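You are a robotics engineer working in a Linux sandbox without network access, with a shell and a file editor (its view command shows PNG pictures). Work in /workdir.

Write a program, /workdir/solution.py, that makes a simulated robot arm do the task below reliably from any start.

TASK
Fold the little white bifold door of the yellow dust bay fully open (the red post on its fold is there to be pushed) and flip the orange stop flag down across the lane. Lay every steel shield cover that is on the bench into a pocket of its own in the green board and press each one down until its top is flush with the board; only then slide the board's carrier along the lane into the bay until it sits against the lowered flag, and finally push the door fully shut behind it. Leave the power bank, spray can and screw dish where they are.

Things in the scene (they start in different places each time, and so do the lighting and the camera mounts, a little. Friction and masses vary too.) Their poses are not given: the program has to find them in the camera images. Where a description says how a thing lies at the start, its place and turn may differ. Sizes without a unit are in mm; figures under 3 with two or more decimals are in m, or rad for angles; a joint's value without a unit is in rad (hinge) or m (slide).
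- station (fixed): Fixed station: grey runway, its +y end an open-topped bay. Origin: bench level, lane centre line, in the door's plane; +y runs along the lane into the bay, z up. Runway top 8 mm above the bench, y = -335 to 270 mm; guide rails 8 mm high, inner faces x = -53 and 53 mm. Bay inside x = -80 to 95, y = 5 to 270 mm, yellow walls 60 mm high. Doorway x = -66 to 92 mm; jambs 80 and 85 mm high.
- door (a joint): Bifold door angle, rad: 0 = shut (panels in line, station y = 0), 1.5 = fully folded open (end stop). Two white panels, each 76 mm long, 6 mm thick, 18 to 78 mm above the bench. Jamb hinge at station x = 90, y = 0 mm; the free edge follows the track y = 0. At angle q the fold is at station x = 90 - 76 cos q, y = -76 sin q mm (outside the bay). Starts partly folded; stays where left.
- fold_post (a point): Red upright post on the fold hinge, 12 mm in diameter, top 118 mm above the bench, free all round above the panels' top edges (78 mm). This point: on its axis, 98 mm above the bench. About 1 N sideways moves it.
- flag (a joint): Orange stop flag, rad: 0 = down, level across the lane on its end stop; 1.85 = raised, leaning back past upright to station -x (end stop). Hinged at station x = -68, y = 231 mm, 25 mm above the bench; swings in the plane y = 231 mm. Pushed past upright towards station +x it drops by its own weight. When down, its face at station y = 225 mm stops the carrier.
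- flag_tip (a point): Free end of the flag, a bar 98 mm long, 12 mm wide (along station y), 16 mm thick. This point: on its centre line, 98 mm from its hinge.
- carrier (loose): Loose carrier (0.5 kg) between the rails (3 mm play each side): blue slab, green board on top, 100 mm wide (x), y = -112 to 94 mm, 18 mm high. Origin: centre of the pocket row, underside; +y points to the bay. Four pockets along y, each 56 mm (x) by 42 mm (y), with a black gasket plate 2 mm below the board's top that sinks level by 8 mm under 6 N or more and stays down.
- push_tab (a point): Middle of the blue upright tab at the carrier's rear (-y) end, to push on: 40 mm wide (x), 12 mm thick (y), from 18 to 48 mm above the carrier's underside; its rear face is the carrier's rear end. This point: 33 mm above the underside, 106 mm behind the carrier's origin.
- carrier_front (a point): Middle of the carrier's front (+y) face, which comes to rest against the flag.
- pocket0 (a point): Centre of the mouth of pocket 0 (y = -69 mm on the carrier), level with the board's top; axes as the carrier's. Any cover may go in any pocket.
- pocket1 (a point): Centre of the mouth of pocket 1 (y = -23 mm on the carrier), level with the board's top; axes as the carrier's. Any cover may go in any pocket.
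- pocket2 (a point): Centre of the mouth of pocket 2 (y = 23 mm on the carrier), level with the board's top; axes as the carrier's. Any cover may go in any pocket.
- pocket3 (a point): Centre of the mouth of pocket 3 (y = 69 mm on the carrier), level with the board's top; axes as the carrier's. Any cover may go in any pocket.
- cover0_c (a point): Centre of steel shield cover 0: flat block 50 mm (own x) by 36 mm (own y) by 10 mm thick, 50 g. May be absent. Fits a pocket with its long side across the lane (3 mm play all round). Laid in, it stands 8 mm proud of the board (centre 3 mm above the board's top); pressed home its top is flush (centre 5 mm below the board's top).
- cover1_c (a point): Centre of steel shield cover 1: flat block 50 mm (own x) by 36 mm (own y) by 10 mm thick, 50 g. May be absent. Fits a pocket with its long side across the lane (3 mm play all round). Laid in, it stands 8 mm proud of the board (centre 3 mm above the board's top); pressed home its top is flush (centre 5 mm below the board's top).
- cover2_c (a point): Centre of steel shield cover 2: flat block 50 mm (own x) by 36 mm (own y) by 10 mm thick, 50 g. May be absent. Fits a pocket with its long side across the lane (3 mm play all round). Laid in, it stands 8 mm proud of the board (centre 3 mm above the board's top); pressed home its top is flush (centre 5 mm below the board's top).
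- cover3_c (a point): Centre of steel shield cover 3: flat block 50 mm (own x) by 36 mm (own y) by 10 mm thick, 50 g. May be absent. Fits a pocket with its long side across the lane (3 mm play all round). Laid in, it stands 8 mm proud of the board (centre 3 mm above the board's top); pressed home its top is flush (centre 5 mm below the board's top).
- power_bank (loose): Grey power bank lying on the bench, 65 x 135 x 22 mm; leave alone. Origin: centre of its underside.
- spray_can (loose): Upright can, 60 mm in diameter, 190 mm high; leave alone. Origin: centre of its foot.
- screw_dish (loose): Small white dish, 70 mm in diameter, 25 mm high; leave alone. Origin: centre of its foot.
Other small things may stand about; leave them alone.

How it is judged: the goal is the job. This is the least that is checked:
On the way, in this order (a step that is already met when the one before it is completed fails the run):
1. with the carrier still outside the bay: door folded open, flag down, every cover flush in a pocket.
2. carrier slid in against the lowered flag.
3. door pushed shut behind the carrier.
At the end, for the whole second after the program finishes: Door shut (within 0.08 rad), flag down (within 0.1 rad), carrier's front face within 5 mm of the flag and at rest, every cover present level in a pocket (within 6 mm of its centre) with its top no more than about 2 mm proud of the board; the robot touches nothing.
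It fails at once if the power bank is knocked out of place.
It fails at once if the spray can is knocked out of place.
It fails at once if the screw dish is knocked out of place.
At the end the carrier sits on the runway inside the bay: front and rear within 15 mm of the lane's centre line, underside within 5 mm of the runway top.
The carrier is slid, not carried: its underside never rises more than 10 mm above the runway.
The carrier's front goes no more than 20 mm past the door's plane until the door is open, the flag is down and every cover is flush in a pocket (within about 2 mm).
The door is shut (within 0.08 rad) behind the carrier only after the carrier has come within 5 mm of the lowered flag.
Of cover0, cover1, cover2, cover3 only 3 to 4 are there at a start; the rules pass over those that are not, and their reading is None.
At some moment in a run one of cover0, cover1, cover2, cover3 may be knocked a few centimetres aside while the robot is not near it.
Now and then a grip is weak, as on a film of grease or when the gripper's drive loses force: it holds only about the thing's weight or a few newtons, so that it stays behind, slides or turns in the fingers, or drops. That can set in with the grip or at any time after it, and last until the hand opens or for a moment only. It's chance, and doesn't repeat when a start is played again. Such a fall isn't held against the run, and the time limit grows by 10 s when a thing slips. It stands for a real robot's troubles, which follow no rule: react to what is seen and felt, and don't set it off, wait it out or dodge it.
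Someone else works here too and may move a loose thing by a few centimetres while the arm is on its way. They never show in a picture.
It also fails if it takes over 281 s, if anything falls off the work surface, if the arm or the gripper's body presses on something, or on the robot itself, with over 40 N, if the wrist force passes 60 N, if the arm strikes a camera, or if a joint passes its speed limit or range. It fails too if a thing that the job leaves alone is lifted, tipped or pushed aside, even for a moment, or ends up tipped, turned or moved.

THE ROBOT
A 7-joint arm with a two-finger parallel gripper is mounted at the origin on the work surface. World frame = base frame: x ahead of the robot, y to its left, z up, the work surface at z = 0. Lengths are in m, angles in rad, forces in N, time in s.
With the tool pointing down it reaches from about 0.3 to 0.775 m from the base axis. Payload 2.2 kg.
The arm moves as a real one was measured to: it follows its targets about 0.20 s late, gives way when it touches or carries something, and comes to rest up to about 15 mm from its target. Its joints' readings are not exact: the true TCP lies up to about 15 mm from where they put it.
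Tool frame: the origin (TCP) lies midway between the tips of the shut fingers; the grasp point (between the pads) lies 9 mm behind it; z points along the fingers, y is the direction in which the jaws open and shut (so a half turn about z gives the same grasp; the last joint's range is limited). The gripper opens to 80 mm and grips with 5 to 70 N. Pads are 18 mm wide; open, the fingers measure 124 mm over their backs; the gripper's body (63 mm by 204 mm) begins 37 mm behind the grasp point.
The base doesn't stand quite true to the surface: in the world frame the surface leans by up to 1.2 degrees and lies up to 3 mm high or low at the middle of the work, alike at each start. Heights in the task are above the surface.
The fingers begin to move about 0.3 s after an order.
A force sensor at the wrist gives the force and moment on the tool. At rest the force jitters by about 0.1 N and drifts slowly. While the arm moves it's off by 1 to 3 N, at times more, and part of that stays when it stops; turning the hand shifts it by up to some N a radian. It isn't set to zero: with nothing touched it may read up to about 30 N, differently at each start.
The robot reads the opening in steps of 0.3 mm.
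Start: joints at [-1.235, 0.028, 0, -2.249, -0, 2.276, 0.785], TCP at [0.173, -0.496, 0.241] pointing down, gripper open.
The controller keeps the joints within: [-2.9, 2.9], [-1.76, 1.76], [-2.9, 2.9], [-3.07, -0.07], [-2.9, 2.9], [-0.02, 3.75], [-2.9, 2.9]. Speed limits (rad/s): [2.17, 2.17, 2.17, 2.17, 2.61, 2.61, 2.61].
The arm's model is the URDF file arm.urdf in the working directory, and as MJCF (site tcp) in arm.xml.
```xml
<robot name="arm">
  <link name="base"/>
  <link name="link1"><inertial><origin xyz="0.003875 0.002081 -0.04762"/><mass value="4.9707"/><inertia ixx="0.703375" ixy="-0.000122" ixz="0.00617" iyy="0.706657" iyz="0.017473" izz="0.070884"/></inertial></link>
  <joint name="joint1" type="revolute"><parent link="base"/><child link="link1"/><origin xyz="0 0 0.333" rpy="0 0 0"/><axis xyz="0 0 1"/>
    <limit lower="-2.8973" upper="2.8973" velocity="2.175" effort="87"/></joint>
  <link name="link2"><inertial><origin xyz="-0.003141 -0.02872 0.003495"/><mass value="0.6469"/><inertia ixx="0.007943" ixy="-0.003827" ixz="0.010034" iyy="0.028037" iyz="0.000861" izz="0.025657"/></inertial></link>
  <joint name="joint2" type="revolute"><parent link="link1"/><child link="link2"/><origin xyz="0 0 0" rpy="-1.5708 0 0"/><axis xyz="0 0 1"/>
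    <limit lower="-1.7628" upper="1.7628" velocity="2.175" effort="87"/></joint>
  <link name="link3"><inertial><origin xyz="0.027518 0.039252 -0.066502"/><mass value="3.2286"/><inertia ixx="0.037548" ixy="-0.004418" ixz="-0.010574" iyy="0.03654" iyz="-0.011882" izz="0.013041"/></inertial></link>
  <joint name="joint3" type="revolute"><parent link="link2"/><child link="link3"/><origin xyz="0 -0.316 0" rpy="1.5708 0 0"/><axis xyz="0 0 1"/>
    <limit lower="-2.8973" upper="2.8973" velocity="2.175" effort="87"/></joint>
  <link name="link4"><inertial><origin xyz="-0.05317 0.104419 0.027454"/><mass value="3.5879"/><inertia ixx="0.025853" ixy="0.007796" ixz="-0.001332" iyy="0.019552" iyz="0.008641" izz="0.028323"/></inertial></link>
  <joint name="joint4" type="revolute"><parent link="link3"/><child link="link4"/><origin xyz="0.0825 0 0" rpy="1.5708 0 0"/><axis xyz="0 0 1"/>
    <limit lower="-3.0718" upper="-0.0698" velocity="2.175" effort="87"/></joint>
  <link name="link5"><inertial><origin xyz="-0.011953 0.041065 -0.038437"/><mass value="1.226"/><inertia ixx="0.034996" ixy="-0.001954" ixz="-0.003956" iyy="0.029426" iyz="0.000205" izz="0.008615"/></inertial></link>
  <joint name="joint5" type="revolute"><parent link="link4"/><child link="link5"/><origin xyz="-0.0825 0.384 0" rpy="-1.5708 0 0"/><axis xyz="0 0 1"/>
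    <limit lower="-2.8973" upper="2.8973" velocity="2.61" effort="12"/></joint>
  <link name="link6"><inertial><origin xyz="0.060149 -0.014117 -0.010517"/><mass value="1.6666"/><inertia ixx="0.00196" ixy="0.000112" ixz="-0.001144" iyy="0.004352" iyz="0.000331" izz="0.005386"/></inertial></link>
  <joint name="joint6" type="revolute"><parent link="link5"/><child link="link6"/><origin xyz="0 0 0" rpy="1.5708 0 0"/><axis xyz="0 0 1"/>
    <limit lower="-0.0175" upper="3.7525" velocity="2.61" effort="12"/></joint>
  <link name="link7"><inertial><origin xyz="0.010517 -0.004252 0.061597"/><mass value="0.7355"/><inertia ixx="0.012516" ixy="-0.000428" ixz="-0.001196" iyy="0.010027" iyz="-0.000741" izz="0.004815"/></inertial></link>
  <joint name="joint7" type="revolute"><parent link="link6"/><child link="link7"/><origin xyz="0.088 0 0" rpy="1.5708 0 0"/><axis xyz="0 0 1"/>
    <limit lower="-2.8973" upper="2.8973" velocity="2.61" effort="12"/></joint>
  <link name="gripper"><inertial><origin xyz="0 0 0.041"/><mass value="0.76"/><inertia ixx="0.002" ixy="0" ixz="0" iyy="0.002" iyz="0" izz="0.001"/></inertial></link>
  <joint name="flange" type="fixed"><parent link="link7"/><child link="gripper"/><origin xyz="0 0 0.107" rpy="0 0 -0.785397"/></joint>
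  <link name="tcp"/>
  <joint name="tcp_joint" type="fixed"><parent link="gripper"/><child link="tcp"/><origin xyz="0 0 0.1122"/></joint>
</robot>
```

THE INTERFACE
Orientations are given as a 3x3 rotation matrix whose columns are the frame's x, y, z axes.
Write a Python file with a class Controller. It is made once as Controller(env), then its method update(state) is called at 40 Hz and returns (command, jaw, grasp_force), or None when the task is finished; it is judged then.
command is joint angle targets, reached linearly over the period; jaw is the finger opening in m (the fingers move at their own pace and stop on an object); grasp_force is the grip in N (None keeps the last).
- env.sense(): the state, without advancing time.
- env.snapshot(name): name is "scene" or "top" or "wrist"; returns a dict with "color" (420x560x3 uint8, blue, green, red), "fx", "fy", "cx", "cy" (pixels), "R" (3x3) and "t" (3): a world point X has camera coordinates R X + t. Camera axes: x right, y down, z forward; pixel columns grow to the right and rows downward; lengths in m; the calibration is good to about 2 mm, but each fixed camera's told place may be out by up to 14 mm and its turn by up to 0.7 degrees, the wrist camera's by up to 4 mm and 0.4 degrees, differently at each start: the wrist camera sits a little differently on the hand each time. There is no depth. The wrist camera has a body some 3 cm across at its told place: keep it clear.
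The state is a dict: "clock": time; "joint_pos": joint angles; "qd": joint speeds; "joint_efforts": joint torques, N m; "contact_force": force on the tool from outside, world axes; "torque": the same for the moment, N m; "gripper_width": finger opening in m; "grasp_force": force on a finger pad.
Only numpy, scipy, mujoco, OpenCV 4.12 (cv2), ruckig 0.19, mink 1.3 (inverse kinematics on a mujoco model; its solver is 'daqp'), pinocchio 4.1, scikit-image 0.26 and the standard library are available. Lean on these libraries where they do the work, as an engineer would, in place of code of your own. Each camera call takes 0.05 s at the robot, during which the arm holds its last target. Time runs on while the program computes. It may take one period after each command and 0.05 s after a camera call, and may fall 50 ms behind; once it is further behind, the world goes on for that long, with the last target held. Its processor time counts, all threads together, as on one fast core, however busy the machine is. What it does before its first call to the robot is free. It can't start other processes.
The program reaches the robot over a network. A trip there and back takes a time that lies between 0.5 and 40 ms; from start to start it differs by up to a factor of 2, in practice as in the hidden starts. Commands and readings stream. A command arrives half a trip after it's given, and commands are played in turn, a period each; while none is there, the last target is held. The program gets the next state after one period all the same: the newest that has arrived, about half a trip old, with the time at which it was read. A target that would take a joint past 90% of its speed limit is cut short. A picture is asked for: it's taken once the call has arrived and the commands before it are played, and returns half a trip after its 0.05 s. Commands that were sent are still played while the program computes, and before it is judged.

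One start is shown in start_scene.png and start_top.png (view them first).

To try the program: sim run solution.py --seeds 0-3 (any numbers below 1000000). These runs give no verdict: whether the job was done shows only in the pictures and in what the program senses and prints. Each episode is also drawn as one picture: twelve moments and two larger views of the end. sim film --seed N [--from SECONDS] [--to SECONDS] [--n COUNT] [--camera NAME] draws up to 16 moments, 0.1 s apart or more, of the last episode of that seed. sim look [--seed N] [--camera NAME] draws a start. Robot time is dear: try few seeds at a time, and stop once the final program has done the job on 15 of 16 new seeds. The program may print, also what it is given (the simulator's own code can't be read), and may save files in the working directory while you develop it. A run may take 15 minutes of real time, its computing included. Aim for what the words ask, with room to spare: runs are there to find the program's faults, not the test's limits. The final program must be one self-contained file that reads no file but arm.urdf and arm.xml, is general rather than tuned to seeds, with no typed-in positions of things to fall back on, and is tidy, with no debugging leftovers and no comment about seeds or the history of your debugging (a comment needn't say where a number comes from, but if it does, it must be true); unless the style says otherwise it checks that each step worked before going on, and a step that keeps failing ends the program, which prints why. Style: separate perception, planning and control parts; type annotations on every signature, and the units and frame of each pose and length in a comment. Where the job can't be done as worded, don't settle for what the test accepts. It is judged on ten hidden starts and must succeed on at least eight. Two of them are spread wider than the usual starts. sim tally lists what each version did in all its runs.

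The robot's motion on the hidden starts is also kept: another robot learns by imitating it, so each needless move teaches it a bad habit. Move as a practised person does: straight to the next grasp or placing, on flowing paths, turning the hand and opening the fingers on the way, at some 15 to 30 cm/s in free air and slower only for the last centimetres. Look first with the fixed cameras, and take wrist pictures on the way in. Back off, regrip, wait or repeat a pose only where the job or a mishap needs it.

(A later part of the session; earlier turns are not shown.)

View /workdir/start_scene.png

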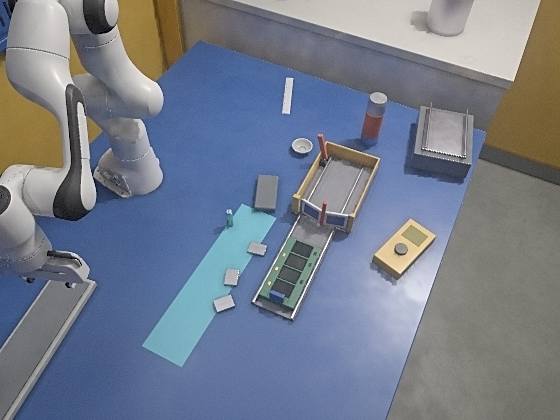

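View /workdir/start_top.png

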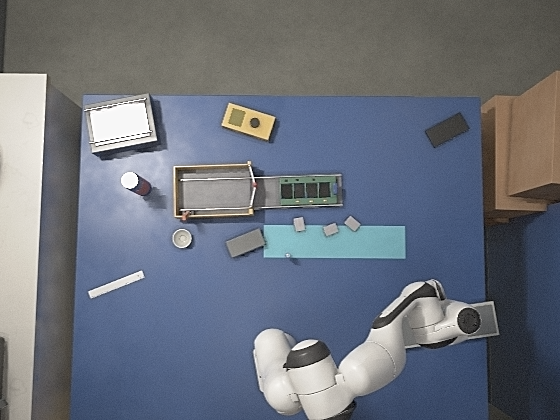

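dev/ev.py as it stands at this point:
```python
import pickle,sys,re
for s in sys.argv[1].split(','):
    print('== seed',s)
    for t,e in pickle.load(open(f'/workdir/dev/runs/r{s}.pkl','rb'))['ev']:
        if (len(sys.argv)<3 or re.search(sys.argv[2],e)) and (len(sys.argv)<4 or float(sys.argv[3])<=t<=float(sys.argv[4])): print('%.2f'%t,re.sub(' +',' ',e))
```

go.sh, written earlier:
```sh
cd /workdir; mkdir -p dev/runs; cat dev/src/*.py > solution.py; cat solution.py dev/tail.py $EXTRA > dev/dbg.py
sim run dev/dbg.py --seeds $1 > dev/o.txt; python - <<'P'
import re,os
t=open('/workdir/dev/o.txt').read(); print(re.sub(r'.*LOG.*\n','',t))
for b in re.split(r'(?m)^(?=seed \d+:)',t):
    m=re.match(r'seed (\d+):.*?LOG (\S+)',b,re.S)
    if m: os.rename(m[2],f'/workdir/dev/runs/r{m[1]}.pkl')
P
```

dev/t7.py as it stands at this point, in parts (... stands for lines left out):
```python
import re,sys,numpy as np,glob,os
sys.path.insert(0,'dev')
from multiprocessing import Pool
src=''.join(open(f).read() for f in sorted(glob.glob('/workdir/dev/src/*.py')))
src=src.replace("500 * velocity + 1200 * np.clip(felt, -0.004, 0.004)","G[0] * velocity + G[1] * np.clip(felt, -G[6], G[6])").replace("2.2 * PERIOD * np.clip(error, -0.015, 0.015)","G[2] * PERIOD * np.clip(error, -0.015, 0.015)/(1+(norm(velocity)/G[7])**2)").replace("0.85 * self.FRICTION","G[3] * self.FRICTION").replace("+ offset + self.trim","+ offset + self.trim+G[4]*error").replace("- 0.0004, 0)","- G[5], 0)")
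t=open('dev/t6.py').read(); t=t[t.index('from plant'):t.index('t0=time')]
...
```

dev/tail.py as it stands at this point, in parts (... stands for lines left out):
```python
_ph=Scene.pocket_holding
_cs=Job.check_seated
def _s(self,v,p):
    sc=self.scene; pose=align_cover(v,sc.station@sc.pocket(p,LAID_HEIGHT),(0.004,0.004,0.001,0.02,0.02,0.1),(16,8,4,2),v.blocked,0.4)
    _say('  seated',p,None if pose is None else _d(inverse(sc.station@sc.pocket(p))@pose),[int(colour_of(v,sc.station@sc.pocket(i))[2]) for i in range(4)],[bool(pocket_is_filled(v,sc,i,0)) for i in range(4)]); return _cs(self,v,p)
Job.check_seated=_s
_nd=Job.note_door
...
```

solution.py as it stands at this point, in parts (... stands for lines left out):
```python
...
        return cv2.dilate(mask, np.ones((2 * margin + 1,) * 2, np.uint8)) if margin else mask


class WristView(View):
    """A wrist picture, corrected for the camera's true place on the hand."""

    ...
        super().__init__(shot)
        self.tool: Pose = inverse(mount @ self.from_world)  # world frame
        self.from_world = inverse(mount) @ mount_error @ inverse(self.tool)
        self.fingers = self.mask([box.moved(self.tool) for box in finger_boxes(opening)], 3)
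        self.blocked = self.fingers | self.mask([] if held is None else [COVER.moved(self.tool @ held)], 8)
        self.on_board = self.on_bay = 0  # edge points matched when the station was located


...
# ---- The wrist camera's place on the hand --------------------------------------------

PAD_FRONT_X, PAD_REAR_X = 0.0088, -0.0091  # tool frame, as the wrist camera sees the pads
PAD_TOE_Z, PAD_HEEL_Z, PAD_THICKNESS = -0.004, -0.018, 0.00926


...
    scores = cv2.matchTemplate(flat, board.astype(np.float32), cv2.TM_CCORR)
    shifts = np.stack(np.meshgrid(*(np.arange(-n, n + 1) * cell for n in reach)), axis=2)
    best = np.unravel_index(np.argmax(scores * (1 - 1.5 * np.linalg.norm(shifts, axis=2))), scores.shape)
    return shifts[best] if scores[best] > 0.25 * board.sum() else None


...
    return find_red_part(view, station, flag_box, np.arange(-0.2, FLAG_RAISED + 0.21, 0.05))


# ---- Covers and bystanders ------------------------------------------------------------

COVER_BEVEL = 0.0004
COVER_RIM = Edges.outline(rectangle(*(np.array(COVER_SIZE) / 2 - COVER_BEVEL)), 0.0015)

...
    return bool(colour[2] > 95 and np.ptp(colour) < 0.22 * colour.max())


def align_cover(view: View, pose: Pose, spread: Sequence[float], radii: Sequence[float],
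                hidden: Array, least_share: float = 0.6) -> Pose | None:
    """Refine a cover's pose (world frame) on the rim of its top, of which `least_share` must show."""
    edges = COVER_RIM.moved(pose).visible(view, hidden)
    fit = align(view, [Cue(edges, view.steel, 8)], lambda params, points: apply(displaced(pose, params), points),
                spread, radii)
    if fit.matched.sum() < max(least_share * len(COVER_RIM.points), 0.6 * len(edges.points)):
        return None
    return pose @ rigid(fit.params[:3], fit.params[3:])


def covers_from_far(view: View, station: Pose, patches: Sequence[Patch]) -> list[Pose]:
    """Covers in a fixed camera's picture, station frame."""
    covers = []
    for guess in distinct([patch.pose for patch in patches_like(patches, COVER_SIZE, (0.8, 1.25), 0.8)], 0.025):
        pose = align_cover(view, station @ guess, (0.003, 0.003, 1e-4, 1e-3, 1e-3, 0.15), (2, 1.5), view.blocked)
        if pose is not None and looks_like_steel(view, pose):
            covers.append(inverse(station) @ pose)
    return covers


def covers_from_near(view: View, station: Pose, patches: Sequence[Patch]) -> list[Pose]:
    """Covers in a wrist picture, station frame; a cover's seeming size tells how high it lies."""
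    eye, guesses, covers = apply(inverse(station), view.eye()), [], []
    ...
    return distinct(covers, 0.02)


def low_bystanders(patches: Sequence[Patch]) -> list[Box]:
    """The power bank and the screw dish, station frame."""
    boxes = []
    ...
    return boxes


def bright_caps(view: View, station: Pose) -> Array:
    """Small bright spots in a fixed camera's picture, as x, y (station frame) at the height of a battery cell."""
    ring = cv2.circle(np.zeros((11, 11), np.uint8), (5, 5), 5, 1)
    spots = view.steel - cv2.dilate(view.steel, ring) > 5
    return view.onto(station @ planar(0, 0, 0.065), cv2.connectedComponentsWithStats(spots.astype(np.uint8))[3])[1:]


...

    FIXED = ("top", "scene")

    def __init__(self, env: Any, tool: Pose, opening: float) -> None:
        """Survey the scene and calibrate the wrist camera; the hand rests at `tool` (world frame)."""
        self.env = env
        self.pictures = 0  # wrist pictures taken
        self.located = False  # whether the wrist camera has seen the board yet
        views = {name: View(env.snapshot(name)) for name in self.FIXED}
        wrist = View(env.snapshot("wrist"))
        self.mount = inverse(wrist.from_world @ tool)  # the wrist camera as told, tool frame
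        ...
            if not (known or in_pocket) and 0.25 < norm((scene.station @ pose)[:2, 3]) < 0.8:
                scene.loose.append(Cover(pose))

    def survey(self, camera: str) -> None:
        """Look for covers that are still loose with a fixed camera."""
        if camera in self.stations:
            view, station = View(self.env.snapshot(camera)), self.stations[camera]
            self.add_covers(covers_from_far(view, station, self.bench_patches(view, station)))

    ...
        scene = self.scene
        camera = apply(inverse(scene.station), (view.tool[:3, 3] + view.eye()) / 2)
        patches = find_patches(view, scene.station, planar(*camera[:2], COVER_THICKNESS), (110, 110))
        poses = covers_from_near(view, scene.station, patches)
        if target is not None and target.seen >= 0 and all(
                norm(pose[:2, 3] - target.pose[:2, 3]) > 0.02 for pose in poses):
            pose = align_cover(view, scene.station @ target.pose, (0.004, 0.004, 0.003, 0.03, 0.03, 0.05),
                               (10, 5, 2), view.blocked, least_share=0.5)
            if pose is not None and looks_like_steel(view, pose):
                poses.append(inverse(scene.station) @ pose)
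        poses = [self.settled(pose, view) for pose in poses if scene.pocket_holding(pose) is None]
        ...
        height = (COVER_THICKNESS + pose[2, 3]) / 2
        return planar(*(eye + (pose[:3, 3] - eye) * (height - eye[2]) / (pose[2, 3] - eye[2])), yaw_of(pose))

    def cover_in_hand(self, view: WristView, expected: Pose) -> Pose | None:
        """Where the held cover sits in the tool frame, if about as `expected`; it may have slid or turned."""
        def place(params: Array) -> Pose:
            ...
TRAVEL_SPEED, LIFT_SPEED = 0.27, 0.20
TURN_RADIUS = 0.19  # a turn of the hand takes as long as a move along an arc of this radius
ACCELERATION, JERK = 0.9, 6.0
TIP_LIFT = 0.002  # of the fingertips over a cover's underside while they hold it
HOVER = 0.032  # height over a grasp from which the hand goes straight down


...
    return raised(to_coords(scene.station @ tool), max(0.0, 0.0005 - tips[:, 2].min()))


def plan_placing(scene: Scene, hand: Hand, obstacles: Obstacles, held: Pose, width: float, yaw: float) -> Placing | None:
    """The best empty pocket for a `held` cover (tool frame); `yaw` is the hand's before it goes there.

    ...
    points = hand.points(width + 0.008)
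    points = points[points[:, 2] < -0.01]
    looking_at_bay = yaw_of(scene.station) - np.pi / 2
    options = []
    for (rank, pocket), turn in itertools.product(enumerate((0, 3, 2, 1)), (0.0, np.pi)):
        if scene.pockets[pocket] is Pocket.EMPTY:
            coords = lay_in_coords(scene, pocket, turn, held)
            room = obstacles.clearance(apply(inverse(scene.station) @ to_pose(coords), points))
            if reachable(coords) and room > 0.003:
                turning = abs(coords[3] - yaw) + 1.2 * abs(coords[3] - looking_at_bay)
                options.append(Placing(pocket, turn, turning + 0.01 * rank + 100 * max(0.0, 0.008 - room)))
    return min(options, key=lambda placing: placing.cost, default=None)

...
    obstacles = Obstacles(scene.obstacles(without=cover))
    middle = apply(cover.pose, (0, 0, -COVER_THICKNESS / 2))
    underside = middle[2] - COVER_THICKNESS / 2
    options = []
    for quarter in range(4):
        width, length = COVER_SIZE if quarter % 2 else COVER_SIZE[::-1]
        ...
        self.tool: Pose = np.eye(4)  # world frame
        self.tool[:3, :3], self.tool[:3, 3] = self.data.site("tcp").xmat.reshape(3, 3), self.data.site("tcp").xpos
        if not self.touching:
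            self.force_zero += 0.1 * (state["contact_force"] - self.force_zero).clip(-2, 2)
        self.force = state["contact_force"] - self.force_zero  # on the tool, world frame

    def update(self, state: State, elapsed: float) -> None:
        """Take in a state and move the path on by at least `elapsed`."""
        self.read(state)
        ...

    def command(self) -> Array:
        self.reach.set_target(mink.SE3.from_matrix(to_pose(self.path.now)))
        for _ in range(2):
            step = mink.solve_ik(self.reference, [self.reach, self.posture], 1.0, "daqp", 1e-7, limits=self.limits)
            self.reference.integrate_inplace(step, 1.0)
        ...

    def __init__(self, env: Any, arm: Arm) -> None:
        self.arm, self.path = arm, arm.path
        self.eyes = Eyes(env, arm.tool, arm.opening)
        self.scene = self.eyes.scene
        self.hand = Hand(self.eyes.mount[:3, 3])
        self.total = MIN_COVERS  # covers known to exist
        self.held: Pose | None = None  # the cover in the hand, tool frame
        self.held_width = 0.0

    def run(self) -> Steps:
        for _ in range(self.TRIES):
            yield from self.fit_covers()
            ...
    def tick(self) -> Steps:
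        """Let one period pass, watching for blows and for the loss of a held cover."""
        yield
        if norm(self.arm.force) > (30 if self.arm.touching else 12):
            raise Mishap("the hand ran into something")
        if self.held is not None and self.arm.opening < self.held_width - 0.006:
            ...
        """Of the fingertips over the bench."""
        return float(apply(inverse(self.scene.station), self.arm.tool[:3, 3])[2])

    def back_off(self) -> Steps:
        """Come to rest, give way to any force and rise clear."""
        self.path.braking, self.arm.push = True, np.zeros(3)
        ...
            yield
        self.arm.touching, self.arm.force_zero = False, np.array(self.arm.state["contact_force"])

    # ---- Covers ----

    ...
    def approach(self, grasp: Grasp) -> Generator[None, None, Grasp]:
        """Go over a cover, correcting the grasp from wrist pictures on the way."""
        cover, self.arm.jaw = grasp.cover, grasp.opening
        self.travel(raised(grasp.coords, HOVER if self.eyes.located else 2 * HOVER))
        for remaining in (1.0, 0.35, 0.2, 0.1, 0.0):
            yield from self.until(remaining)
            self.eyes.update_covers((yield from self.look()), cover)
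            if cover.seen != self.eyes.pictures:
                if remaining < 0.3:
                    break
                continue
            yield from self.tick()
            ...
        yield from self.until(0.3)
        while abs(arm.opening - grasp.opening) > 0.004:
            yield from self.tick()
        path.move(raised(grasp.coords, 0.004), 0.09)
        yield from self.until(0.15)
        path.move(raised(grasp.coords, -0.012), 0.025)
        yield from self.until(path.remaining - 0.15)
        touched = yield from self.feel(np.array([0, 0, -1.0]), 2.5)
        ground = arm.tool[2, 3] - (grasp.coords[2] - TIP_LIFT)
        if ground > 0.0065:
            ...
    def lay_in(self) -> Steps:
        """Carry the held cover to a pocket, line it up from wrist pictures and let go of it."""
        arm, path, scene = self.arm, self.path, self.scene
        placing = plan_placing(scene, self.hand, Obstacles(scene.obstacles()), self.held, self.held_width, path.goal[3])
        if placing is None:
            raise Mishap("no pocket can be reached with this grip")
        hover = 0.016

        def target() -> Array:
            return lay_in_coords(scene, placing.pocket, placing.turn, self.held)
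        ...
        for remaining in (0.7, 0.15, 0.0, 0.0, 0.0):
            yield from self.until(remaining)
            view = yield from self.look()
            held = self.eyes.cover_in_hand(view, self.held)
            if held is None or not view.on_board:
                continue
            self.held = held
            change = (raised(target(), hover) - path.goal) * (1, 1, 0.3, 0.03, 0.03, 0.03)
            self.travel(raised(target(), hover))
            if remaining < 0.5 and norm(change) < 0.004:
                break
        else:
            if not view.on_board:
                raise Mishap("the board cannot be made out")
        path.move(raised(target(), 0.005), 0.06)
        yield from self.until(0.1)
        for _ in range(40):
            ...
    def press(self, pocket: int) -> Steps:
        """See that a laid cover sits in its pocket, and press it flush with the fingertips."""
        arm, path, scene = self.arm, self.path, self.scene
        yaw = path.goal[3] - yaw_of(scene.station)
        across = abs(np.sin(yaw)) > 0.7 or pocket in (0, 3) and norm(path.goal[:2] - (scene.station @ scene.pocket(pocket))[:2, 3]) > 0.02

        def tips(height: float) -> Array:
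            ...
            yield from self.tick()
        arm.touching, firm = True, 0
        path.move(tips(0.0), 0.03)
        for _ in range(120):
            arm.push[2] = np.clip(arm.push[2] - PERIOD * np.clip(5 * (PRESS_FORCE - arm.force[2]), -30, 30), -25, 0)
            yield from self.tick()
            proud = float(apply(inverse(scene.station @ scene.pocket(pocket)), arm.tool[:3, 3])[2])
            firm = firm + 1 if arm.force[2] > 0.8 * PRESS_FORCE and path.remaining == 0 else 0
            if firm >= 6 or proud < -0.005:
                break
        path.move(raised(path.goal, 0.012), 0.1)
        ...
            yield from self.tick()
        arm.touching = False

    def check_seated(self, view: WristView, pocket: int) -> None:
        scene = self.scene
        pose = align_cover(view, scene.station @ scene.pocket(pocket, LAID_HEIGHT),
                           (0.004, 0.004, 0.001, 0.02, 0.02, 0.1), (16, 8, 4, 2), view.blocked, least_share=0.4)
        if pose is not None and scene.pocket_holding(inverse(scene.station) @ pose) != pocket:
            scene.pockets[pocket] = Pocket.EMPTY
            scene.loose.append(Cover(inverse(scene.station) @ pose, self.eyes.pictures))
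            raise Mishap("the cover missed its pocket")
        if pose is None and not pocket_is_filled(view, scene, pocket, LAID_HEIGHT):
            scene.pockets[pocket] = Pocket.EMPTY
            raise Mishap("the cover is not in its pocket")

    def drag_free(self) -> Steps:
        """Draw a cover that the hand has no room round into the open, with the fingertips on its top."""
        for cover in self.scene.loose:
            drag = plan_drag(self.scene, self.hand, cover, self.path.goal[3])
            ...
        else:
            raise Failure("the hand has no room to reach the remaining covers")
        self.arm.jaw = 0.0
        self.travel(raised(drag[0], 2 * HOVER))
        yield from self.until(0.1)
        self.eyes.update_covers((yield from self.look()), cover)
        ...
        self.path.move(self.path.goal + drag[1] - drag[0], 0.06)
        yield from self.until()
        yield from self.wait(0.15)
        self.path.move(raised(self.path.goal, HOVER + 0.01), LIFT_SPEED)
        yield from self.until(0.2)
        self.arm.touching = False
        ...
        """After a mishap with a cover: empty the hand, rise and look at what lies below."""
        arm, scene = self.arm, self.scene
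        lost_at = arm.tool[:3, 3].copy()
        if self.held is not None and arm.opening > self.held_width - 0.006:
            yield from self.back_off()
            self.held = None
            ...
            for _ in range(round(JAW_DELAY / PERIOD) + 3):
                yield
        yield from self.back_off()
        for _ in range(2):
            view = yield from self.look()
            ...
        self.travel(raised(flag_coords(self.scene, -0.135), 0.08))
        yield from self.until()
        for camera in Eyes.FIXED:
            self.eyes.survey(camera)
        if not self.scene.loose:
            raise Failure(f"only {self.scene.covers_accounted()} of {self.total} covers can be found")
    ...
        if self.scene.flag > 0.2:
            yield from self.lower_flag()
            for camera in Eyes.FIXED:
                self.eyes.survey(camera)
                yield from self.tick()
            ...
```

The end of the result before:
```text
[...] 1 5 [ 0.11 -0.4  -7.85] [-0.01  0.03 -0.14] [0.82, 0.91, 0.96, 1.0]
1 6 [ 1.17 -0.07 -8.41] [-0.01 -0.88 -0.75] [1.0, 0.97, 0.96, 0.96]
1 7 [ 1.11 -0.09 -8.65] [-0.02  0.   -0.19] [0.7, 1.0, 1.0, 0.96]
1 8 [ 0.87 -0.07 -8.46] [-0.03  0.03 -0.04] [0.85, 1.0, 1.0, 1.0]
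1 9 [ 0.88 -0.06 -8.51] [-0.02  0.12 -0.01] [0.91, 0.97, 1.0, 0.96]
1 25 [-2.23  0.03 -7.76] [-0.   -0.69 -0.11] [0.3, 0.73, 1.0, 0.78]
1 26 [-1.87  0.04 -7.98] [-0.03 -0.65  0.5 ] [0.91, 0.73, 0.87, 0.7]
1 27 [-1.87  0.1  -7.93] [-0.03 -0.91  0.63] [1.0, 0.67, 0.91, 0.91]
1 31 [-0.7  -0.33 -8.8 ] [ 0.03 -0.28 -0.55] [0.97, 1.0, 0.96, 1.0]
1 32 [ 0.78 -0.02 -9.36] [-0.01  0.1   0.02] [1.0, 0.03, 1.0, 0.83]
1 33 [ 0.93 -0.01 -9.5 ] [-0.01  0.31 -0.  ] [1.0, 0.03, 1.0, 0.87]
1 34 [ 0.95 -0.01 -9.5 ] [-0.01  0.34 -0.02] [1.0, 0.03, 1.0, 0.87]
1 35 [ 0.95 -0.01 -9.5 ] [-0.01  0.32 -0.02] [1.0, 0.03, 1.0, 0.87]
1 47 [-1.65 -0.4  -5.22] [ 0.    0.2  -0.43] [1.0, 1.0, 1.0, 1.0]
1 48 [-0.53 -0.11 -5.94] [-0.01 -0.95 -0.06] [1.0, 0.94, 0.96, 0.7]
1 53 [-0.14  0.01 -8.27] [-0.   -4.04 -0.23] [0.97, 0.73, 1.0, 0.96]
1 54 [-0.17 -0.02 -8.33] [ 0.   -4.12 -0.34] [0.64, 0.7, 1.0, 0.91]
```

```bash
cd /workdir; cat > dev/ed.py <<'E'
class F:
    def __init__(s,n): s.p='/workdir/dev/src/'+n+'.py'; s.s=open(s.p).read()
    def r(s,a,b):
        assert s.s.count(a)==1,(s.s.count(a),a); s.s=s.s.replace(a,b); return s
    def between(s,a,b,new):
        i=s.s.index(a); j=s.s.index(b,i+1) if b else len(s.s); s.s=s.s[:i]+new+s.s[j:]; return s
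    def w(s): open(s.p,'w').write(s.s)
E
cat > dev/e1.py <<'E'
from ed import F
f=F('2_perc')
f.r("-0.004, -0.018, 0.00926","-0.0022, -0.0162, 0.00926").r("COVER_BEVEL = 0.0004","COVER_BEVEL = 0.0007").r("0.25 * board.sum()","0.12 * board.sum()")
f.between("    def cover_in_hand",None,'''    def cover_in_hand(self, view: WristView, gripped: Pose) -> Pose | None:
        """Where the held cover sits in the tool frame; it may have slid or turned since it was `gripped`."""
        rim = COVER_RIM.moved(gripped)
        behind_pad = (rim.outward[:, 1] > 0.5) & (rim.points[:, 0] < 0.012) & (rim.points[:, 1] < view.eye_y + 0.002)
        rim = rim.subset(~behind_pad)
        rear = rim.outward[:, 0] < -0.5
        cues = [Cue(rim.subset(~rear).moved(view.tool), view.bgr[2], 10), Cue(rim.subset(rear).moved(view.tool), view.steel, 6)]
        for spread, radii in (((0.001, 0.001, 0.0005, 0.003, 0.004, 0.01), (4, 2)),
                              ((0.003, 0.001, 0.003, 0.003, 0.02, 0.02), (12, 6, 3, 2)),
                              ((0.006, 0.001, 0.004, 0.02, 0.3, 0.05), (30, 16, 8, 4, 2))):
            fit = align(view, cues, lambda params, points: apply(displaced(view.tool, params), points), spread, radii)
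            if fit.matched[:np.sum(~rear)].mean() > 0.75:
                return rigid(fit.params[:3], fit.params[3:]) @ gripped
        return None


''')
f.r("        self.fingers = self.mask([box.moved(self.tool) for box in finger_boxes(opening)], 3)\n        self.blocked = self.fingers | self.mask([] if held is None else [COVER.moved(self.tool @ held)], 8)\n",
"        self.eye_y = mount[1, 3] - mount_error[1, 3]  # tool frame\n        self.blocked = (self.mask([box.moved(self.tool) for box in finger_boxes(opening)], 3)\n                        | self.mask([] if held is None else [COVER.moved(self.tool @ held)], 8))\n")
f.between("def align_cover","def covers_from_far",'''def align_cover(view: View, pose: Pose, spread: Sequence[float], radii: Sequence[float],
                hidden: Array) -> tuple[Pose, float]:
    """Refine a cover's pose (world frame) on the rim of its top; also gives the share of the rim found.

    A part of the rim that is hidden counts as half found.
    """
    edges = COVER_RIM.moved(pose).visible(view, hidden)
    fit = align(view, [Cue(edges, view.steel, 7)], lambda params, points: apply(displaced(pose, params), points),
                spread, radii)
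    share = 0.5 + (fit.matched.sum() - 0.5 * len(edges.points)) / len(COVER_RIM.points)
    return pose @ rigid(fit.params[:3], fit.params[3:]), float(share)


''')
f.r('''        pose = align_cover(view, station @ guess, (0.003, 0.003, 1e-4, 1e-3, 1e-3, 0.15), (2, 1.5), view.blocked)
        if pose is not None and looks_like_steel(view, pose):''','''        pose, share = align_cover(view, station @ guess, (0.003, 0.003, 1e-4, 1e-3, 1e-3, 0.15), (2, 1.5), view.blocked)
        if share > 0.65 and looks_like_steel(view, pose) and not view.behind_arm(pose[:3, 3]):''')
f.between("def covers_from_near","def low_bystanders",'''def covers_from_near(view: View, scene: Scene, patches: Sequence[Patch], hidden: Array) -> list[Pose]:
    """Covers in a wrist picture, station frame; each patch is tried at the heights that its place allows."""
    eye, guesses, fits = apply(inverse(scene.station), view.eye()), [], []
    for height, supported in ((0.010, lambda x, y: not on_station(x, y, -0.01)),
                              (0.021, lambda x, y: on_station(x, y, 0.025)),
                              (0.035, lambda x, y: abs(x) < 0.065 and abs(y - scene.carrier[1, 3]) < 0.125)):
        scale = (eye[2] - COVER_THICKNESS) / (eye[2] - height)
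        level = [planar(*(eye + (patch.pose[:3, 3] - eye) / scale), yaw_of(patch.pose))
                 for patch in patches_like(patches, COVER_SIZE, (0.85 * scale, 1.15 * scale), 0.8)]
        guesses += [guess for guess in distinct(level, 0.015) if supported(*guess[:2, 3])
                    and looks_like_steel(view, scene.station @ guess)]
    for guess in guesses:
        pose, share = align_cover(view, scene.station @ guess, (0.005, 0.005, 0.003, 0.05, 0.05, 0.1), (6, 3, 2), hidden)
        if share > 0.65:
            pose = inverse(scene.station) @ pose
            fits.append((share - 5 * abs(pose[2, 3] - guess[2, 3]), pose))
    return distinct([pose for _, pose in sorted(fits, key=lambda fit: -fit[0])], 0.025)


''')
f.r("        poses = covers_from_near(view, scene.station, patches)\n","        hidden = view.blocked | view.mask([TAB.moved(scene.station @ scene.carrier)], 3)\n        poses = covers_from_near(view, scene, patches, hidden)\n")
f.r('''            pose = align_cover(view, scene.station @ target.pose, (0.004, 0.004, 0.003, 0.03, 0.03, 0.05),
                               (10, 5, 2), view.blocked, least_share=0.5)
            if pose is not None and looks''','''            pose, share = align_cover(view, scene.station @ target.pose, (0.004, 0.004, 0.002, 0.03, 0.03, 0.05),
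                                      (10, 5, 2), hidden)
            if share > 0.68 and looks''')
f.r('''class WristView(View):''','''class FixedView(View):
    """A picture from a fixed camera, in which the arm hides part of the bench."""

    def __init__(self, shot: dict[str, Any], skeleton: Array) -> None:
        """`skeleton` runs along the arm from its base to the fingertips, world frame."""
        super().__init__(shot)
        self.arm = np.vstack([along(a, b, 0.03) for a, b in itertools.pairwise(skeleton)])

    def behind_arm(self, point: Array) -> bool:
        """Whether the line of sight to a point (world frame) passes through the arm."""
        ray = (point - self.eye()) / norm(point - self.eye())
        return bool(np.linalg.norm(np.cross(self.arm - self.eye(), ray), axis=1).min() < 0.075)


class WristView(View):''')
f.r("def covers_from_far(view: View","def covers_from_far(view: FixedView").r("def bright_caps(view: View","def bright_caps(view: FixedView")
f.r('''    return view.onto(station @ planar(0, 0, 0.065), cv2.connectedComponentsWithStats(spots.astype(np.uint8))[3])[1:]''','''    plane = station @ planar(0, 0, 0.065)
    caps = view.onto(plane, cv2.connectedComponentsWithStats(spots.astype(np.uint8))[3])[1:]
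    return caps[[norm(cap) < 0.7 and not view.behind_arm(apply(plane, (*cap, 0))) for cap in caps]]''')
f.r("tool: Pose, opening: float) -> None:\n        \"\"\"Survey","tool: Pose, skeleton: Array, opening: float) -> None:\n        \"\"\"Survey").r("{name: View(env.snapshot(name))","{name: FixedView(env.snapshot(name), skeleton)")
f.r("def survey(self, camera: str)","def survey(self, camera: str, skeleton: Array)").r("view, station = View(self.env.snapshot(camera)),","view, station = FixedView(self.env.snapshot(camera), skeleton),")
f.w()
f=F('3_plan')
f.r("TIP_LIFT = 0.002 ","TIP_LIFT = 0.0015 ").r("HOVER = 0.032","HOVER = 0.055")
f.r("    options = []\n    for (rank, pocket), turn in itertools.product(enumerate((0, 3, 2, 1)), (0.0, np.pi)):","    order = (3, 0, 2, 1) if scene.covers_accounted() + carrying > MIN_COVERS else (3, 2, 1, 0)\n    options = []\n    for (rank, pocket), turn in itertools.product(enumerate(order), (0.0, np.pi)):")
f.r("held: Pose, width: float, yaw: float) -> Placing | None:","held: Pose, width: float, yaw: float,\n                 carrying: bool = False) -> Placing | None:").r("turning + 0.01 * rank","turning + 0.03 * rank")
f.w()
f=F('4_ctrl')
f.r("Eyes(env, arm.tool, arm.opening)","Eyes(env, arm.tool, arm.skeleton(), arm.opening)")
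f.s=f.s.replace("self.eyes.survey(camera)","self.eyes.survey(camera, self.arm.skeleton())")
f.r('''    def update(self, state: State, elapsed''','''    def skeleton(self) -> Array:
        """Points along the arm from its base to the fingertips, world frame."""
        return np.vstack([self.data.xpos, self.tool[:3, 3]])

    def update(self, state: State, elapsed''')
f.r('''        if norm(self.arm.force) > (30 if self.arm.touching else 12):''','''        self.loads.append(norm(self.arm.force))
        if min(self.loads) > (28 if self.arm.touching else 9):''')
f.r("        self.held_width = 0.0\n","        self.held_width = 0.0\n        self.loads = deque([0.0], maxlen=3)  # the latest wrist forces; single readings spike at a touch\n")
f.r("0.1 * (state[\"contact_force\"] - self.force_zero).clip(-2, 2)","0.1 * (state[\"contact_force\"] - self.force_zero).clip(-1, 1)")
f.between("    def back_off","    # ---- Covers",'''    def halt(self) -> Steps:
        """Come to rest, and give way to any force."""
        arm, path = self.arm, self.path
        path.braking, arm.push = bool(path.strokes), np.zeros(3)
        if norm(arm.force) > 6:
            path.stop()
            path.move(np.r_[arm.tool[:3, 3] + 0.002 * arm.force / norm(arm.force), path.goal[3:]], 0.1)
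        while path.remaining > 0:
            yield

    def back_off(self) -> Steps:
        """Come to rest and rise clear."""
        yield from self.halt()
        self.path.move(raised(self.path.goal, max(0.01, 0.085 - self.height())), LIFT_SPEED)
        while self.path.remaining > 0:
            yield
        self.arm.touching, self.arm.force_zero = False, np.array(self.arm.state["contact_force"])

''')
f.r("HOVER if self.eyes.located else 2 * HOVER","HOVER").r("(1.0, 0.35, 0.2, 0.1, 0.0)","(0.9, 0.4, 0.15, 0.1, 0.0)").r("                if remaining < 0.3:\n","                if remaining < 0.12:\n")
f.r('''        path.move(raised(grasp.coords, 0.004), 0.09)
        yield from self.until(0.15)
        path.move(raised(grasp.coords, -0.012), 0.025)
        yield from self.until(path.remaining - 0.15)
''','''        path.move(raised(grasp.coords, 0.004), 0.13)
        yield from self.until(0.15)
        path.move(raised(grasp.coords, -0.012), 0.018)
        yield from self.wait(0.2)
''')
f.r("self.held, self.held_width, path.goal[3])","self.held, self.held_width, path.goal[3],\n                               carrying=True)")
f.r("        hover = 0.016\n","        gripped, hover = self.held, 0.018\n").r("cover_in_hand(view, self.held)","cover_in_hand(view, gripped)")
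f.r('''            if held is None or not view.on_board:
                continue
            self.held = held
''','''            if held is not None:
                self.held = held
            if not view.on_board:
                continue
''')
f.r('''        else:
            if not view.on_board:
                raise Mishap("the board cannot be made out")
''','''        if not view.on_board:
            raise Mishap("the board cannot be made out")
''')
f.between("        yaw = path.goal[3] - yaw_of(scene.station)\n        across","        for _ in range(120)",'''        just_laid = norm(arm.tool[:3, 3] - (scene.station @ scene.pocket(pocket))[:3, 3]) < 0.02
        quarters = round((path.goal[3] - yaw_of(scene.station)) / (np.pi / 2)) if just_laid else -1

        def tips(height: float) -> Array:
            return hand_at(scene, scene.pocket(pocket, height)[:3, 3], quarters * np.pi / 2)

        arm.jaw = 0.014 if quarters % 2 else 0.002
        if just_laid:
            path.move(raised(path.goal, 0.016), 0.1)
        else:
            self.travel(tips(0.02))
        yield from self.until(0.1)
        self.check_seated((yield from self.look()), pocket)
        path.move(tips(LAID_HEIGHT + 0.002), 0.05)
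        yield from self.until(0.15)
        while arm.opening > arm.jaw + 0.015:
            yield from self.tick()
        path.move(tips(0.0), 0.025)
        while path.remaining > 0 and arm.force[2] < 2:
            yield from self.tick()
        arm.touching, firm = True, 0
''')
f.r("arm.push[2] = np.clip(arm.push[2] - PERIOD * np.clip(5 * (PRESS_FORCE - arm.force[2]), -30, 30), -25, 0)","arm.push[2] = np.clip(arm.push[2] - PERIOD * np.clip(3 * (PRESS_FORCE - arm.force[2]), -20, 20), -25, 0)").r("if firm >= 6 or","if firm >= 4 or")
f.between("    def check_seated","    def drag_free",'''    def check_seated(self, view: WristView, pocket: int) -> None:
        scene = self.scene
        hidden = view.blocked | view.mask([TAB.moved(scene.station @ scene.carrier)], 3)
        pose, share = align_cover(view, scene.station @ scene.pocket(pocket, LAID_HEIGHT),
                                  (0.004, 0.004, 0.001, 0.01, 0.01, 0.1), (16, 8, 4, 2), hidden)
        if share > 0.65 and scene.pocket_holding(inverse(scene.station) @ pose) != pocket:
            scene.pockets[pocket] = Pocket.EMPTY
            scene.loose.append(Cover(inverse(scene.station) @ pose, self.eyes.pictures))
            raise Mishap("the cover missed its pocket")
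        if share <= 0.65 and not pocket_is_filled(view, scene, pocket, LAID_HEIGHT):
            scene.pockets[pocket] = Pocket.EMPTY
            raise Mishap("the cover is not in its pocket")

''')
f.r("raised(drag[0], 2 * HOVER)","raised(drag[0], HOVER)").r("raised(self.path.goal, HOVER + 0.01)","raised(self.path.goal, 0.02)")
f.between("        if self.held is not None and arm.opening > self.held_width","        for _ in range(2):",'''        holding, self.held = self.held is not None and arm.opening > self.held_width - 0.006, None
        yield from self.halt()
        if holding:
            self.path.move(raised(self.path.goal, -self.height()), 0.03)
            yield from self.feel(np.array([0, 0, -1.0]), 4.0)
        if arm.jaw == 0 and arm.opening > 0.02:
            arm.jaw = min(arm.opening + 0.008, MAX_OPENING)
            for _ in range(round(JAW_DELAY / PERIOD) + 2):
                yield
        arm.jaw = max(arm.jaw, 0.066)
        yield from self.back_off()
''')
f.w()
E
PYTHONPATH=dev python dev/e1.py; python - <<'E'
p='/workdir/dev/tail.py'; s=open(p).read()
s=s.replace("pose=align_cover(v,sc.station@sc.pocket(p,LAID_HEIGHT),(0.004,0.004,0.001,0.02,0.02,0.1),(16,8,4,2),v.blocked,0.4)","pose,sh=align_cover(v,sc.station@sc.pocket(p,LAID_HEIGHT),(0.004,0.004,0.001,0.01,0.01,0.1),(16,8,4,2),v.blocked|v.mask([TAB.moved(sc.station@sc.carrier)],3))").replace("_say('  seated',p,","_say('  seated',p,round(sh,2),")
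open(p,'w').write(s)
E
bash dev/go.sh 1,3; python dev/ev.py 1,3 '^(?!look|  covers)'
```

```text
seed 1: ran (52.83 s, 0.22 s of it while the program computed)
  peaks (forces smoothed over 0.04 s; joint_speed as a share of its limit): {'wrist_N': 14.0, 'joint_speed': 0.75}; upsets: ['cover2 knocked at 47.7 s']
  printed:
    51.5 done: covers flush, carrier against the flag, door shut
seed 3: ran (55.28 s, 0.1 s of it while the program computed)
  peaks (forces smoothed over 0.04 s; joint_speed as a share of its limit): {'wrist_N': 15.0, 'joint_speed': 0.65}; upsets: ['cover0 was moved 25 mm at 3.9 s', 'cover3 knocked at 36.6 s']
  printed:
    28.0 trying again: the cover slipped out of the fingers
    53.9 done: covers flush, carrier against the flag, door shut
seed 1 drawn, picture: /workdir/pics/film_25_1.png
seed 3 drawn, picture: /workdir/pics/film_25_3.png
2 run

== seed 1
0.42 > approach [] [ 172.9 -495.4 240.8]
1.75 > take [] [ 285.3 -337.7 81.3]
3.00 feel True force [-2.1 1.4 3. ] station [-279.1 -356.5 -1.6] left [ 0.6 0.2 -4.1]
3.52 > lay_in [] [ 307.7 -308.1 0.9]
4.80  held [-0.1 -0. -7.7] ('[ 0.8 -0.1 -7. ]', 0.2, -0.0)
6.55  held [-0.1 -0. -7.7] ('[ 2. 0.2 -7.4]', 0.2, -0.4)
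6.88  held [-0.1 -0. -7.7] ('[ 2.1 0.1 -2.5]', 0.2, -0.4)
7.55 feel False force [ 0. -0.3 -0.4] station [ -0.9 -128. 33. ] left [ 0.5 0.4 -1.5]
7.93 > press [3] [573.4 -49.7 36.1]
8.30  seated 3 0.78 [-0.8 -0.7 9.1][0.5 0. 0.3] [0, 48, 38, 147] [False, False, False, True]
9.53  pressed [ 0. 70.1 0.3]
9.65 > approach [] [574.6 -50.3 31.5]
10.80 > take [] [ 483.5 -121. 55.1]
12.05 feel True force [-2.9 0.3 8.8] station [-116.3 -203. -0.5] left [-0.2 0.1 -5.9]
12.58 > lay_in [] [ 465.4 -134.5 3.5]
13.53  held [-0.3 0. -8.4] ('[-1.8 -0.1 -5. ]', 2.0, -0.4)
14.08  held [-0.3 0. -8.4] ('[ 2.5 -0.1 -11.8]', 3.2, -0.4)
14.76 feel True force [-1.8 0.1 4. ] station [ -0.7 -265.1 30. ] left [ 0.5 -1.1 -3. ]
15.13 > press [0] [ 583.9 -188.8 33. ]
15.51  seated 0 0.94 [-0.6 2.7 9.1][0.3 0. 0.4] [149, 66, 0, 0] [True, False, False, False]
16.61  pressed [ -1. -69.2 -0.3]
16.81  pressed [ -0.9 -69.2 -0.2]
16.93 > approach [] [ 584.5 -192.2 29.8]
18.01 > take [] [ 412.6 -214.7 53.3]
19.26 feel True force [-3.5 2.3 10.5] station [-212.6 -275.4 -0.6] left [-0.3 -0.3 -5.7]
19.78 > lay_in [] [ 375.3 -218.8 1.8]
20.66  held [-0.6 0. -8.1] ('[-1.7 -0.1 -7.8]', 0.2, -0.3)
21.21  held [-0.6 0. -8.1] ('[-0.5 0.2 -8.1]', 0.2, -0.1)
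22.11 feel False force [ 0.2 0.3 -0.2] station [ -1. -176.5 27.6] left [ 0.8 0.2 -1.1]
22.48 > press [2] [578.4 -99. 30.7]
22.86  seated 2 0.85 [-0.3 -0.8 9.1][0.8 0. 0. ] [141, 40, 144, 142] [True, False, True, True]
24.08  pressed [-0.1 23.1 0.1]
24.21 > approach [] [578.6 -98.1 30.7]
26.59 > take [] [ 442.9 -505.9 55.9]
27.94 feel True force [-0.5 1. 3.5] station [-182.3 -574.9 -1.9] left [-0.4 0. -5.6]
28.47 > lay_in [] [ 436.3 -513. -0.2]
30.12  held [ 0.2 0. -9.1] ('[-0.6 0.2 -9.5]', 0.1, -0.5)
30.67  held [ 0.2 0. -9.1] ('[-1. 0.2 -9.3]', 0.1, -0.2)
31.44 feel False force [-0.1 0. 0.2] station [ -0.8 -223.7 28.5] left [ 0.7 0.8 -2. ]
31.82 > press [1] [ 582.2 -146.8 31.2]
32.19  seated 1 0.86 [-0.3 -1.6 8.9][ 0.5 -0.2 -0.6] [120, 149, 140, 0] [True, True, True, False]
33.37  pressed [ -0.6 -22.7 -0.3]
33.57  pressed [ -0.6 -22.7 -0.3]
33.69 > lower_flag [] [ 582. -144.7 30.2]
35.39  door None
35.99  door None
37.02 > swing_door [1] [480.6 315.6 106.5]
37.62  door None
38.00  door 0.2303680363315334
41.23 feel True force [-4.2 -1. 1.6] station [ 64.9 -74.9 91.4] left [ 6.4 0.4 -0.3]
41.48  door None
41.48  flag top 0.025601081657540933
41.48 > slide_carrier [] [637.5 13. 102.4]
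42.17  door None
42.77  door None
46.52 feel True force [ 1.6 -7. 3.7] station [ 3.2 8.5 42.8] left [-4.3 11.6 -3.8]
46.88 > shut_door [] [559.9 85.5 45. ]
46.88 > swing_door [-1] [559.9 85.5 45. ]
47.50  door 1.5345994486678634
47.90  door None
50.43 feel True force [-0.7 -3.2 -0.1] station [ 11.4 -12.8 89.6] left [0.6 8.4 1.4]
51.48  door 0.03656236074992307
51.48 !! done: covers flush, carrier against the flag, door shut
== seed 3
0.30 > approach [] [ 172.9 -495.4 240.8]
1.43 > take [] [ 291.4 -401.9 86.8]
2.68 feel True force [-3. 2.9 6.2] station [-276.7 -445.5 -1. ] left [-0.2 0.1 -5.2]
3.21 > lay_in [] [ 320.4 -380.5 -0.2]
4.58  held [-0.5 0. -8.6] ('[-1.1 -0.1 -8. ]', 0.1, 0.0)
5.13  held [-0.5 0. -8.6] ('[-0.5 0.4 -9.1]', 0.3, 0.1)
5.56  held [-0.5 0. -8.6] ('[-0.5 0.3 -9.1]', 0.3, 0.1)
6.38 feel False force [ 0.2 -0.1 0.1] station [ -0.5 -176.3 27.6] left [ 0.5 0.2 -1.1]
6.73 > press [2] [ 601. -101. 30.3]
7.11  seated 2 0.95 [-0.2 -0.4 9.4][ 0.1 0.1 -0.4] [81, 66, 188, 84] [False, False, True, False]
8.18  pressed [-0.5 22.1 0.6]
8.31 > approach [] [ 600.6 -101.8 30.8]
10.71 > take [] [449.3 -20.7 58.8]
11.91 feel True force [-3.4 0. 7.7] station [-151.4 -91.1 0.9] left [-0.3 -0.1 -6.1]
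12.43 > lay_in [] [449.3 -17.2 5.2]
13.13  held [-0.5 -0. -8. ] ('[ 0.8 0.3 -8.5]', 0.4, 0.5)
13.68  held [-0.5 -0. -8. ] ('[ 0.5 0.3 -8.3]', 0.3, 0.3)
14.66 feel False force [-0. -0.2 -0.1] station [ -2.1 -222.2 27.6] left [ 1.1 0.1 -1.1]
15.03 > press [1] [ 600.3 -147.3 30. ]
15.41  seated 1 1.0 [ 0.2 -0.3 9.5][0.1 0.4 0.3] [70, 180, 173, 79] [False, True, True, False]
16.47  pressed [ -1. -23.3 0.6]
16.59 > approach [] [ 600.5 -147.9 30.3]
18.09 > take [] [ 477.1 -272.7 71.4]
19.34 feel True force [-3.2 1.6 6.9] station [-134.4 -350.9 0.2] left [ 0. 0.6 -5.8]
19.87 > lay_in [] [ 469.7 -279.2 1.8]
20.77  held [-0.7 0. -8.7] ('[-1.6 0.1 -8.1]', 0.2, -0.1)
21.32  held [-0.7 0. -8.7] ('[-1.7 0. -8. ]', 0.2, -0.1)
22.29 feel False force [-0.3 -0.1 0.2] station [ -1.2 -132.5 27.3] left [ 0.8 0.5 -0.8]
22.67 > press [3] [600.7 -56.7 30.9]
23.04  seated 3 0.97 [-0.4 -1. 8.4][ 0.1 -0.2 -0. ] [0, 143, 153, 253] [False, True, True, True]
23.99  pressed [-0. 68.8 0.9]
24.19  pressed [-0. 68.9 0.8]
24.32 > approach [] [601.4 -54.3 31.4]
25.87 > take [] [ 508.9 -326.7 75.1]
27.12 feel True force [-2.7 2.3 6. ] station [-107.5 -425.3 0. ] left [ 0.1 0.5 -5.7]
27.64 > lay_in [] [ 498.8 -353. 1.9]
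28.02 !! trying again: the cover slipped out of the fingers
28.02 > recover [] [ 500.3 -352.9 18.2]
28.89 > approach [] [ 505.6 -342.7 86.7]
29.15 > take [] [ 503.9 -342.2 83.6]
30.48 feel True force [-3.5 2.3 6.2] station [-103.9 -424.3 -0.1] left [-0.2 0.5 -5.7]
31.00 > lay_in [] [ 502.4 -351.9 1.7]
31.93  held [-0.8 0. -8.9] ('[-2.1 0. -8.2]', 0.1, 0.0)
32.48  held [-0.8 0. -8.9] ('[-2. 0.2 -7.9]', 0.1, -0.2)
33.15 feel False force [-0.3 -0.2 -0.8] station [ -1.5 -271.2 28.1] left [ 1.1 0.3 -1.6]
33.52 > press [0] [ 602.3 -198.2 31.1]
33.90  seated 0 0.75 [-0.7 -0.7 7.8][ 0.1 -0.1 0.3] [247, 223, 0, 0] [True, True, False, False]
35.10  pressed [ -0.9 -68.8 -0.5]
35.30  pressed [ -0.8 -68.8 -0.5]
35.42 > lower_flag [] [ 602.1 -195.5 30.1]
37.30  door None
37.90  door None
38.92 > swing_door [1] [526.3 302.8 98.8]
39.50  door None
39.90  door 0.14414310050412163
43.67 feel True force [-3.7 -1.5 -0.5] station [ 75.6 -79.2 90.3] left [6.9 2.3 0.8]
43.92  door None
43.92  flag top 0.005941506062960854
43.92 > slide_carrier [] [669.2 -4.6 83.6]
44.68  door None
45.28  door None
49.01 feel True force [ 1.6 -7.7 5. ] station [ 3.7 8.2 44.8] left [-3.9 12.1 -5.9]
49.36 > shut_door [] [598. 82.4 45.9]
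49.36 > swing_door [-1] [598. 82.4 45.9]
49.98  door None
50.38  door 1.5570460786445433
52.88 feel True force [-1.1 -3.7 0.2] station [ 11.5 -13.7 90.3] left [1. 8.6 0.7]
53.93  door 0.0404197248884442
53.93 !! done: covers flush, carrier against the flag, door shut
```

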